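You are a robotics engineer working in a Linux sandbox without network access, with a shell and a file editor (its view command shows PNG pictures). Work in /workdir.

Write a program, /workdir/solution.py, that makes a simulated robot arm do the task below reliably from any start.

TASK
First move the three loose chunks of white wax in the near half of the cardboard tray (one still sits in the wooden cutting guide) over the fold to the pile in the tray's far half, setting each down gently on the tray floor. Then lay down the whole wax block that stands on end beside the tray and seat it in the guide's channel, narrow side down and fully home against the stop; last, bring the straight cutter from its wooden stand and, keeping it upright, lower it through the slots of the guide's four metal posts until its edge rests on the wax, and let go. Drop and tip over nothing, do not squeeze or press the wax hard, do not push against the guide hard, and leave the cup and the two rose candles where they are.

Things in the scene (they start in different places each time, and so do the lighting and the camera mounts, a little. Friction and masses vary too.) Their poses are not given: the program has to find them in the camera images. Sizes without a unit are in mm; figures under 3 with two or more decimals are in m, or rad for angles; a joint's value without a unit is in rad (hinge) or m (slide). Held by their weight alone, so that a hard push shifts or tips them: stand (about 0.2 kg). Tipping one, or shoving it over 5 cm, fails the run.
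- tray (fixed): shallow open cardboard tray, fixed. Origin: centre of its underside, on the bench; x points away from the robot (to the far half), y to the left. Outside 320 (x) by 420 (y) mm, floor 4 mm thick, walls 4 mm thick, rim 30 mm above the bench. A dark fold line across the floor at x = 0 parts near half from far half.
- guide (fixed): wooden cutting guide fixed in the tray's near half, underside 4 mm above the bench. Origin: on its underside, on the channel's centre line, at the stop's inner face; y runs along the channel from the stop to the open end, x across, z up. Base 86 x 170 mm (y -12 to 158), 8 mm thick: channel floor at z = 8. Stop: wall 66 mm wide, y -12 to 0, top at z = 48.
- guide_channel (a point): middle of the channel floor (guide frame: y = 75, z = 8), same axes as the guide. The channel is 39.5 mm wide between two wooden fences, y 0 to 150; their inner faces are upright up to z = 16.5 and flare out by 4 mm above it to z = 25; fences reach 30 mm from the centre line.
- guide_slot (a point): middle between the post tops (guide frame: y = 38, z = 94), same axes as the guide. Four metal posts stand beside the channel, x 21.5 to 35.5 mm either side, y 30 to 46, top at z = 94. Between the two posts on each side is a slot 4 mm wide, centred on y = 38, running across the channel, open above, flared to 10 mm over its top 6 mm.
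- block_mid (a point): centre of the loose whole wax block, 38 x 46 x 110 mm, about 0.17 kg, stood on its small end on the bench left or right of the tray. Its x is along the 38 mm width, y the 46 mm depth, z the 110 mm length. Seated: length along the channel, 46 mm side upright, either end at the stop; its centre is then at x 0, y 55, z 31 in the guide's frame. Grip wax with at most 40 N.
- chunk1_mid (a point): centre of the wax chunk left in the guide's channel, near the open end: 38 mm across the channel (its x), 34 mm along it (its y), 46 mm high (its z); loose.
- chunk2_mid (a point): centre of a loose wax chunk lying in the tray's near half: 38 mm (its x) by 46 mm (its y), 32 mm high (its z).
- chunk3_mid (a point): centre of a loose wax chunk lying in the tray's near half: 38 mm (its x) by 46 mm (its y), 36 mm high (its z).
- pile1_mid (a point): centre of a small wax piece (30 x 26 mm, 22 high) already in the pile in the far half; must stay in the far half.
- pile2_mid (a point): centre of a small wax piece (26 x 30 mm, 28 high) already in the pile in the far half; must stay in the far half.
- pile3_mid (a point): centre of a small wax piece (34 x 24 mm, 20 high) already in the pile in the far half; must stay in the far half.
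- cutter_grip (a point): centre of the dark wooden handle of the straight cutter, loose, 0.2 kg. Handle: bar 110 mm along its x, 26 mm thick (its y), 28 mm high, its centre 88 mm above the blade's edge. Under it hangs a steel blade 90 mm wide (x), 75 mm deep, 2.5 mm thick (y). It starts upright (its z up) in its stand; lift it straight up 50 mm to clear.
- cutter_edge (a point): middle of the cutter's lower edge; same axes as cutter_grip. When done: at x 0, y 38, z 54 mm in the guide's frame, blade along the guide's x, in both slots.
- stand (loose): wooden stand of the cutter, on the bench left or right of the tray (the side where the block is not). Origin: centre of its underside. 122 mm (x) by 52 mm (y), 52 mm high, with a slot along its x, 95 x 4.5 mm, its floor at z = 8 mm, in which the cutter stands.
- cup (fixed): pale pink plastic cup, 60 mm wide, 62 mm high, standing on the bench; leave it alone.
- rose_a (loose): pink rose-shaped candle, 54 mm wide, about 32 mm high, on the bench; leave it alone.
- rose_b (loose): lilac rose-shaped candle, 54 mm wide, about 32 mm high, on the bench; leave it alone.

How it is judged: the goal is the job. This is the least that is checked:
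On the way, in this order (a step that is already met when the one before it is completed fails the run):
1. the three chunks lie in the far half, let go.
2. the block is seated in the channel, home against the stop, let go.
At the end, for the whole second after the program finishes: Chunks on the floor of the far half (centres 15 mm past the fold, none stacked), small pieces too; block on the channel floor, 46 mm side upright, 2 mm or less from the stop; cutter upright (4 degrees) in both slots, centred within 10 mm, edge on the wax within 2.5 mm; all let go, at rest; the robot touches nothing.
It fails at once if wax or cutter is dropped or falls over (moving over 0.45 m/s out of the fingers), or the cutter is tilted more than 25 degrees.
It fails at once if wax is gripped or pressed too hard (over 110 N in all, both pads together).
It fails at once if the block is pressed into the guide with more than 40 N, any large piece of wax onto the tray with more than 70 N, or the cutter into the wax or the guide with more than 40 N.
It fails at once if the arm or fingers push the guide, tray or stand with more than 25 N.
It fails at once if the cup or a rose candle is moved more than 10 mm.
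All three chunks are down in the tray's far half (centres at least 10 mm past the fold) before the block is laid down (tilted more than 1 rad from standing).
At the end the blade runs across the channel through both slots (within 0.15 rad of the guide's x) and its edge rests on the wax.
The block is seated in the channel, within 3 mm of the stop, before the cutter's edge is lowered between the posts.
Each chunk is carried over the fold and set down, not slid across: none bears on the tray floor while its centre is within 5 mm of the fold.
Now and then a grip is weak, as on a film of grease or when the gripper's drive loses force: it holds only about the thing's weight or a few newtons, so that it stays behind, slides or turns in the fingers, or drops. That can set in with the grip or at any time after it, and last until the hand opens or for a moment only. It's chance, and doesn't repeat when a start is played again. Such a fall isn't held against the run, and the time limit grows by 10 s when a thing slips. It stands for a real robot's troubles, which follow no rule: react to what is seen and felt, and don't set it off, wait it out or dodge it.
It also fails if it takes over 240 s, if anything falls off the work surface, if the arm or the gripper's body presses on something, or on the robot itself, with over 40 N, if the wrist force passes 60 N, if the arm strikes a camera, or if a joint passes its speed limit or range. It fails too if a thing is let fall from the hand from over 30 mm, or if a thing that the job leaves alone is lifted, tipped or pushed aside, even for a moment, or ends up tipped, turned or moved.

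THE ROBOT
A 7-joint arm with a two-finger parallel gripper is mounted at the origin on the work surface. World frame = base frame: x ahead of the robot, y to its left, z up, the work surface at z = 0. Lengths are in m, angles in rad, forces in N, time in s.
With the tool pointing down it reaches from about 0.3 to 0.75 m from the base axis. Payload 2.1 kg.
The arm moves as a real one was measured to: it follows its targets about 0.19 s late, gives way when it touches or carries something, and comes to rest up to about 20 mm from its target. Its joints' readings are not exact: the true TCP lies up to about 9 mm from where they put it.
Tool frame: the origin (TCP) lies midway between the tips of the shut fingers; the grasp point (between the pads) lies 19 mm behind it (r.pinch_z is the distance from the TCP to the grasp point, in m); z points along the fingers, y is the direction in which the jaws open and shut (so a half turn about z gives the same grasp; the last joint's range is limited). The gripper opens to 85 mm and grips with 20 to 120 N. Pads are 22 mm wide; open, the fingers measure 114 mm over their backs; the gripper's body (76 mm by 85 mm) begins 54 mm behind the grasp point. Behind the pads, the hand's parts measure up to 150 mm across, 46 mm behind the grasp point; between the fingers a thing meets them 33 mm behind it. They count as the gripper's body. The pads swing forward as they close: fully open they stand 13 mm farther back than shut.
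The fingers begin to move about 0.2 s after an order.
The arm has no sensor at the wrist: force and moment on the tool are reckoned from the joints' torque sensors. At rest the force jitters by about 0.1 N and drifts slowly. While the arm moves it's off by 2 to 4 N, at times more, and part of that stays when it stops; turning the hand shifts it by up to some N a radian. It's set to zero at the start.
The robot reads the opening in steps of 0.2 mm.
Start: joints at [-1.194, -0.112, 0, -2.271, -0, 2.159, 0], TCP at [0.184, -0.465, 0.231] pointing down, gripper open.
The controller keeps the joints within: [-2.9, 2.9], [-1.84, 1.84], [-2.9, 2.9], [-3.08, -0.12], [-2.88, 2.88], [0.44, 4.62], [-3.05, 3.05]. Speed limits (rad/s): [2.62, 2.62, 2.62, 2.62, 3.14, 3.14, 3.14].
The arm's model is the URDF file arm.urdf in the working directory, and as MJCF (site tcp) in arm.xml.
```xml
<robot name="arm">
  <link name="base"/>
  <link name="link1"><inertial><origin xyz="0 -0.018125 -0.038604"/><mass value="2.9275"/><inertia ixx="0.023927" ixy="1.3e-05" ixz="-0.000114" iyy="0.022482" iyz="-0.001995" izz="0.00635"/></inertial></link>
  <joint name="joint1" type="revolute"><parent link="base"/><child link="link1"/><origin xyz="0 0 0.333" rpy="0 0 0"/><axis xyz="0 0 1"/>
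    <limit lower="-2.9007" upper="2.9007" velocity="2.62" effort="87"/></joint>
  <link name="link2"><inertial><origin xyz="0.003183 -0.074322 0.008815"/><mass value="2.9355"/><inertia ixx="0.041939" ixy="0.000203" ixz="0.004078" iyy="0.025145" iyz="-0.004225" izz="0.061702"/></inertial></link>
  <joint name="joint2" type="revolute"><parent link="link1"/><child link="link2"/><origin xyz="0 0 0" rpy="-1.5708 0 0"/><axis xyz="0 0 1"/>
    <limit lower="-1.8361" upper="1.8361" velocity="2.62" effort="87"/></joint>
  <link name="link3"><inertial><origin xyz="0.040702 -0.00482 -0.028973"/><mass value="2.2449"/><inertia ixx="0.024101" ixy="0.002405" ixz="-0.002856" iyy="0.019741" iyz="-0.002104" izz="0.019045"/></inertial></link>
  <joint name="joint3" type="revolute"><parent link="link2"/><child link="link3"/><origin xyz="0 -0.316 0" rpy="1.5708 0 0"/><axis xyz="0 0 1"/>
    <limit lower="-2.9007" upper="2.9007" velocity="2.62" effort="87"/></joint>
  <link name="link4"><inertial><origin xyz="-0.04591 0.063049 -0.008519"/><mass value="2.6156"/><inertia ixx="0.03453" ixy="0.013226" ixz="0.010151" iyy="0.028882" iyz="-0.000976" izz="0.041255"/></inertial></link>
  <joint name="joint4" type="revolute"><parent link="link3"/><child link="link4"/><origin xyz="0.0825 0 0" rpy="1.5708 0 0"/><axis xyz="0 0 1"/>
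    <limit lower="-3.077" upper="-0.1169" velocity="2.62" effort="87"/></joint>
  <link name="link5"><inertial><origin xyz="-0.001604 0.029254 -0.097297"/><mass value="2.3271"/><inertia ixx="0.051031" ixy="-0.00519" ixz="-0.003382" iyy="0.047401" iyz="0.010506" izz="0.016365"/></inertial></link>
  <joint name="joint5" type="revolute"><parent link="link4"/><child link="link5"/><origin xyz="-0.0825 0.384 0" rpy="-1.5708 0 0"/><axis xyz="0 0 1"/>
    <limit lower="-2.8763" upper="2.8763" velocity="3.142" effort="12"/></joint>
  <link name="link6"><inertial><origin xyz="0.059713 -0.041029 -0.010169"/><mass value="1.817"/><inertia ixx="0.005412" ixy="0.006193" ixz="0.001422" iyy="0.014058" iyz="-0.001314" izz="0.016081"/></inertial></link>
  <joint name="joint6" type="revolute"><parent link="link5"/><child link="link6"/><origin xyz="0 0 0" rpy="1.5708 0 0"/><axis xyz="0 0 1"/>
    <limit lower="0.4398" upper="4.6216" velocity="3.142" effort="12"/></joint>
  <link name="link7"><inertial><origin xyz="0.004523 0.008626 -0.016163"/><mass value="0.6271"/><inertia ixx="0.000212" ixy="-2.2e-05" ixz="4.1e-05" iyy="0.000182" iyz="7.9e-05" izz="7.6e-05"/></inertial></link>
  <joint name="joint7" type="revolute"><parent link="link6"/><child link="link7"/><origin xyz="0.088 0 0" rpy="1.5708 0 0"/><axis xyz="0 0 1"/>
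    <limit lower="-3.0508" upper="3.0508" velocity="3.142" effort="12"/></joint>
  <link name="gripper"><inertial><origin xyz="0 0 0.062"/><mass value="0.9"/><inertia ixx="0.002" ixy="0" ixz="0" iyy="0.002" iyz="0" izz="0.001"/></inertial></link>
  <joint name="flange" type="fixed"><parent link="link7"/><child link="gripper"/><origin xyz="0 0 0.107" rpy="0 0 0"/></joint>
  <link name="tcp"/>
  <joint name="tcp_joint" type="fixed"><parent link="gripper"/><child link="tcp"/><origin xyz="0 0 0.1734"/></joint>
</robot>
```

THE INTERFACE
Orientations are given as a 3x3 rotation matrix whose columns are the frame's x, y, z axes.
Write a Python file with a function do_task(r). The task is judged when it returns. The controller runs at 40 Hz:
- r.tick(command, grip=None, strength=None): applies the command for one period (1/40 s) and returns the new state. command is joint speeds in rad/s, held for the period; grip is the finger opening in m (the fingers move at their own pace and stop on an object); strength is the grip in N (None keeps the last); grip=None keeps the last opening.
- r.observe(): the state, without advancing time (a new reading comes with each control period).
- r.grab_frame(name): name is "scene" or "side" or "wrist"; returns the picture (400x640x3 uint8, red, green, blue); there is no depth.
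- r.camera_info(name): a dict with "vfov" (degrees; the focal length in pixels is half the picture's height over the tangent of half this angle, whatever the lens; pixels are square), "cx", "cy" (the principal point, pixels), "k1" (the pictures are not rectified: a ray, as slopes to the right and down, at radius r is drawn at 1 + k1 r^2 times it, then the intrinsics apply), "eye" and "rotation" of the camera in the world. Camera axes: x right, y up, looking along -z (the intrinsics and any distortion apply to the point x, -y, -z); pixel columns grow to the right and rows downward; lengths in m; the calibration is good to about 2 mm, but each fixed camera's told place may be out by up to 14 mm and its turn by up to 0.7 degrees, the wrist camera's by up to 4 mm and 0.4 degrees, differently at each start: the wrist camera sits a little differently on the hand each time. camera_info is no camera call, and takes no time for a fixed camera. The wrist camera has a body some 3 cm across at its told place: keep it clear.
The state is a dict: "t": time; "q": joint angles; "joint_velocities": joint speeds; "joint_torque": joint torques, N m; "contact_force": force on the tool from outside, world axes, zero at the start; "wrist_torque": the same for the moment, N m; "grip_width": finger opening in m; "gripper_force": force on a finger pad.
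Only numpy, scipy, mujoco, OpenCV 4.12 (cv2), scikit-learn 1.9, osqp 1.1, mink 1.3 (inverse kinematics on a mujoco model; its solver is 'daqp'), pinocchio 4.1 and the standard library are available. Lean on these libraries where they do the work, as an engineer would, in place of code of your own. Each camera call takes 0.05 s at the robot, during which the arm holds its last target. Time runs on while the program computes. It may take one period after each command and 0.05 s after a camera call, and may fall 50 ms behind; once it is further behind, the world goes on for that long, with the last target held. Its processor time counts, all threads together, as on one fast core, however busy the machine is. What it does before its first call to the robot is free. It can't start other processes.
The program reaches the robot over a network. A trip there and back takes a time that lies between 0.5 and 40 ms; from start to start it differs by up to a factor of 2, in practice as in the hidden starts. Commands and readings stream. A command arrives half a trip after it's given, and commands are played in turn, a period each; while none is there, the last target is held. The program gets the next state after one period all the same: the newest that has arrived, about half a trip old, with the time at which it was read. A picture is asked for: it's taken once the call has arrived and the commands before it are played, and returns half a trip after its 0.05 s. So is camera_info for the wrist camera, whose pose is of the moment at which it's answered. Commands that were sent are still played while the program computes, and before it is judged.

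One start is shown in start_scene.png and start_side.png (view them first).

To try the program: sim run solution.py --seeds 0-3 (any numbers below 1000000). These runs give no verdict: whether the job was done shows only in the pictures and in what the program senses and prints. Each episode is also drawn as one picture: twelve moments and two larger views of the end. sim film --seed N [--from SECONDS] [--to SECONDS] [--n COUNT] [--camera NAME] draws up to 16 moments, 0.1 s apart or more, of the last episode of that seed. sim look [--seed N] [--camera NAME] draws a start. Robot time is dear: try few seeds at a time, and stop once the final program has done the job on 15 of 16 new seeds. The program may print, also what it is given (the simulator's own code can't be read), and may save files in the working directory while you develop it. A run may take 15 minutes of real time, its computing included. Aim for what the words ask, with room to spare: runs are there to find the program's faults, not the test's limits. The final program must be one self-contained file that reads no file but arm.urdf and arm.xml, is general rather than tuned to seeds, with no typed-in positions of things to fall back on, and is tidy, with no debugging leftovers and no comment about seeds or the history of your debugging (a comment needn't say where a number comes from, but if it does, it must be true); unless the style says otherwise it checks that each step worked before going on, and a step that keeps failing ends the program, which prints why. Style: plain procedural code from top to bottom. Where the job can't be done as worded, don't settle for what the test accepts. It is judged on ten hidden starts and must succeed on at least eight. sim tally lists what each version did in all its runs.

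View /workdir/start_scene.png

View /workdir/start_side.png

```bash
cd /workdir; ls -la; cat arm.xml; sim --help; nproc; which python python3
```

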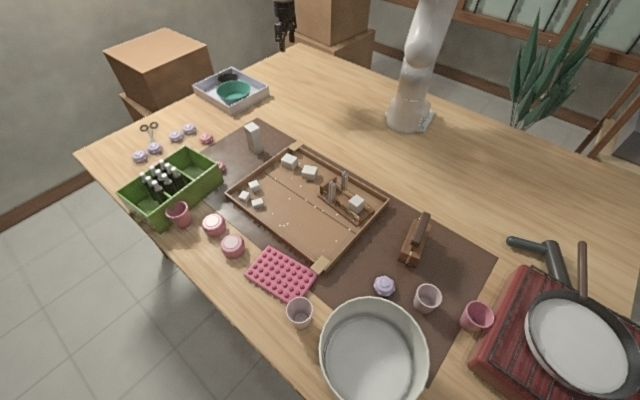

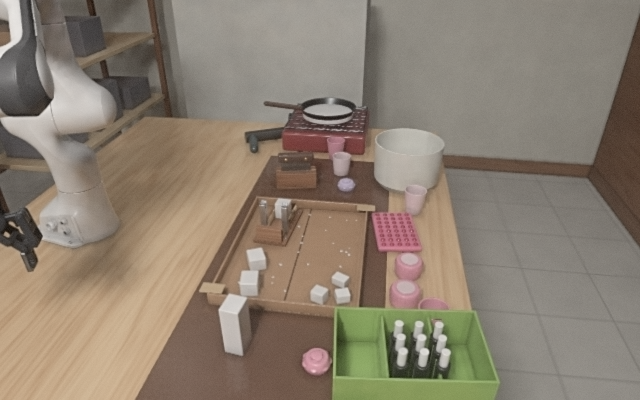

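```text
total 700
drwxr-xr-x  3 agent agent   4096 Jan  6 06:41 .
drwxr-xr-x 23 root  root    4096 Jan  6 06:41 ..
-rw-r--r--  1 agent agent   3548 Jan  1  1970 arm.urdf
-rw-r--r--  1 agent agent   2518 Jan  1  1970 arm.xml
drwxr-xr-x  2 agent agent   4096 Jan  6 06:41 pics
-rw-r--r--  1 agent agent 358925 Jan  1  1970 start_scene.png
-rw-r--r--  1 agent agent 332354 Jan  1  1970 start_side.png
<mujoco model="arm">
  <compiler angle="radian" eulerseq="XYZ"/>
  <worldbody>
    <body name="link1" pos="0 0 0.333" euler="0 0 0">
      <joint name="joint1" axis="0 0 1" range="-2.9007 2.9007" armature="0.161"/>
      <inertial pos="0 -0.018125 -0.038604" mass="2.9275" fullinertia="0.023927 0.022482 0.00635 1.3e-05 -0.000114 -0.001995"/>
      <body name="link2" pos="0 0 0" euler="-1.5708 0 0">
        <joint name="joint2" axis="0 0 1" range="-1.8361 1.8361" armature="0.236"/>
        <inertial pos="0.003183 -0.074322 0.008815" mass="2.9355" fullinertia="0.041939 0.025145 0.061702 0.000203 0.004078 -0.004225"/>
        <body name="link3" pos="0 -0.316 0" euler="1.5708 0 0">
          <joint name="joint3" axis="0 0 1" range="-2.9007 2.9007" armature="0.154"/>
          <inertial pos="0.040702 -0.00482 -0.028973" mass="2.2449" fullinertia="0.024101 0.019741 0.019045 0.002405 -0.002856 -0.002104"/>
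          <body name="link4" pos="0.0825 0 0" euler="1.5708 0 0">
            <joint name="joint4" axis="0 0 1" range="-3.077 -0.1169" armature="0.104"/>
            <inertial pos="-0.04591 0.063049 -0.008519" mass="2.6156" fullinertia="0.03453 0.028882 0.041255 0.013226 0.010151 -0.000976"/>
            <body name="link5" pos="-0.0825 0.384 0" euler="-1.5708 0 0">
              <joint name="joint5" axis="0 0 1" range="-2.8763 2.8763" armature="0.0567"/>
              <inertial pos="-0.001604 0.029254 -0.097297" mass="2.3271" fullinertia="0.051031 0.047401 0.016365 -0.00519 -0.003382 0.010506"/>
              <body name="link6" pos="0 0 0" euler="1.5708 0 0">
                <joint name="joint6" axis="0 0 1" range="0.4398 4.6216" armature="0.0485"/>
                <inertial pos="0.059713 -0.041029 -0.010169" mass="1.817" fullinertia="0.005412 0.014058 0.016081 0.006193 0.001422 -0.001314"/>
                <body name="link7" pos="0.088 0 0" euler="1.5708 0 0">
                  <joint name="joint7" axis="0 0 1" range="-3.0508 3.0508" armature="0.033"/>
                  <inertial pos="0.004523 0.008626 -0.016163" mass="0.6271" fullinertia="0.000212 0.000182 7.6e-05 -2.2e-05 4.1e-05 7.9e-05"/>
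                  <body name="gripper" pos="0 0 0.107" euler="0 0 0">
                    <inertial pos="0 0 0.062" mass="0.9" diaginertia="0.002 0.002 0.001"/>
                    <site name="tcp" pos="0 0 0.1734"/>
                  </body>
                </body>
              </body>
            </body>
          </body>
        </body>
      </body>
    </body>
  </worldbody>
</mujoco>usage: sim [-h] {run,look,film,tally} ...

positional arguments:
  {run,look,film,tally}

options:
  -h, --help            show this help message and exit
4
/bin/python
/bin/python3
```

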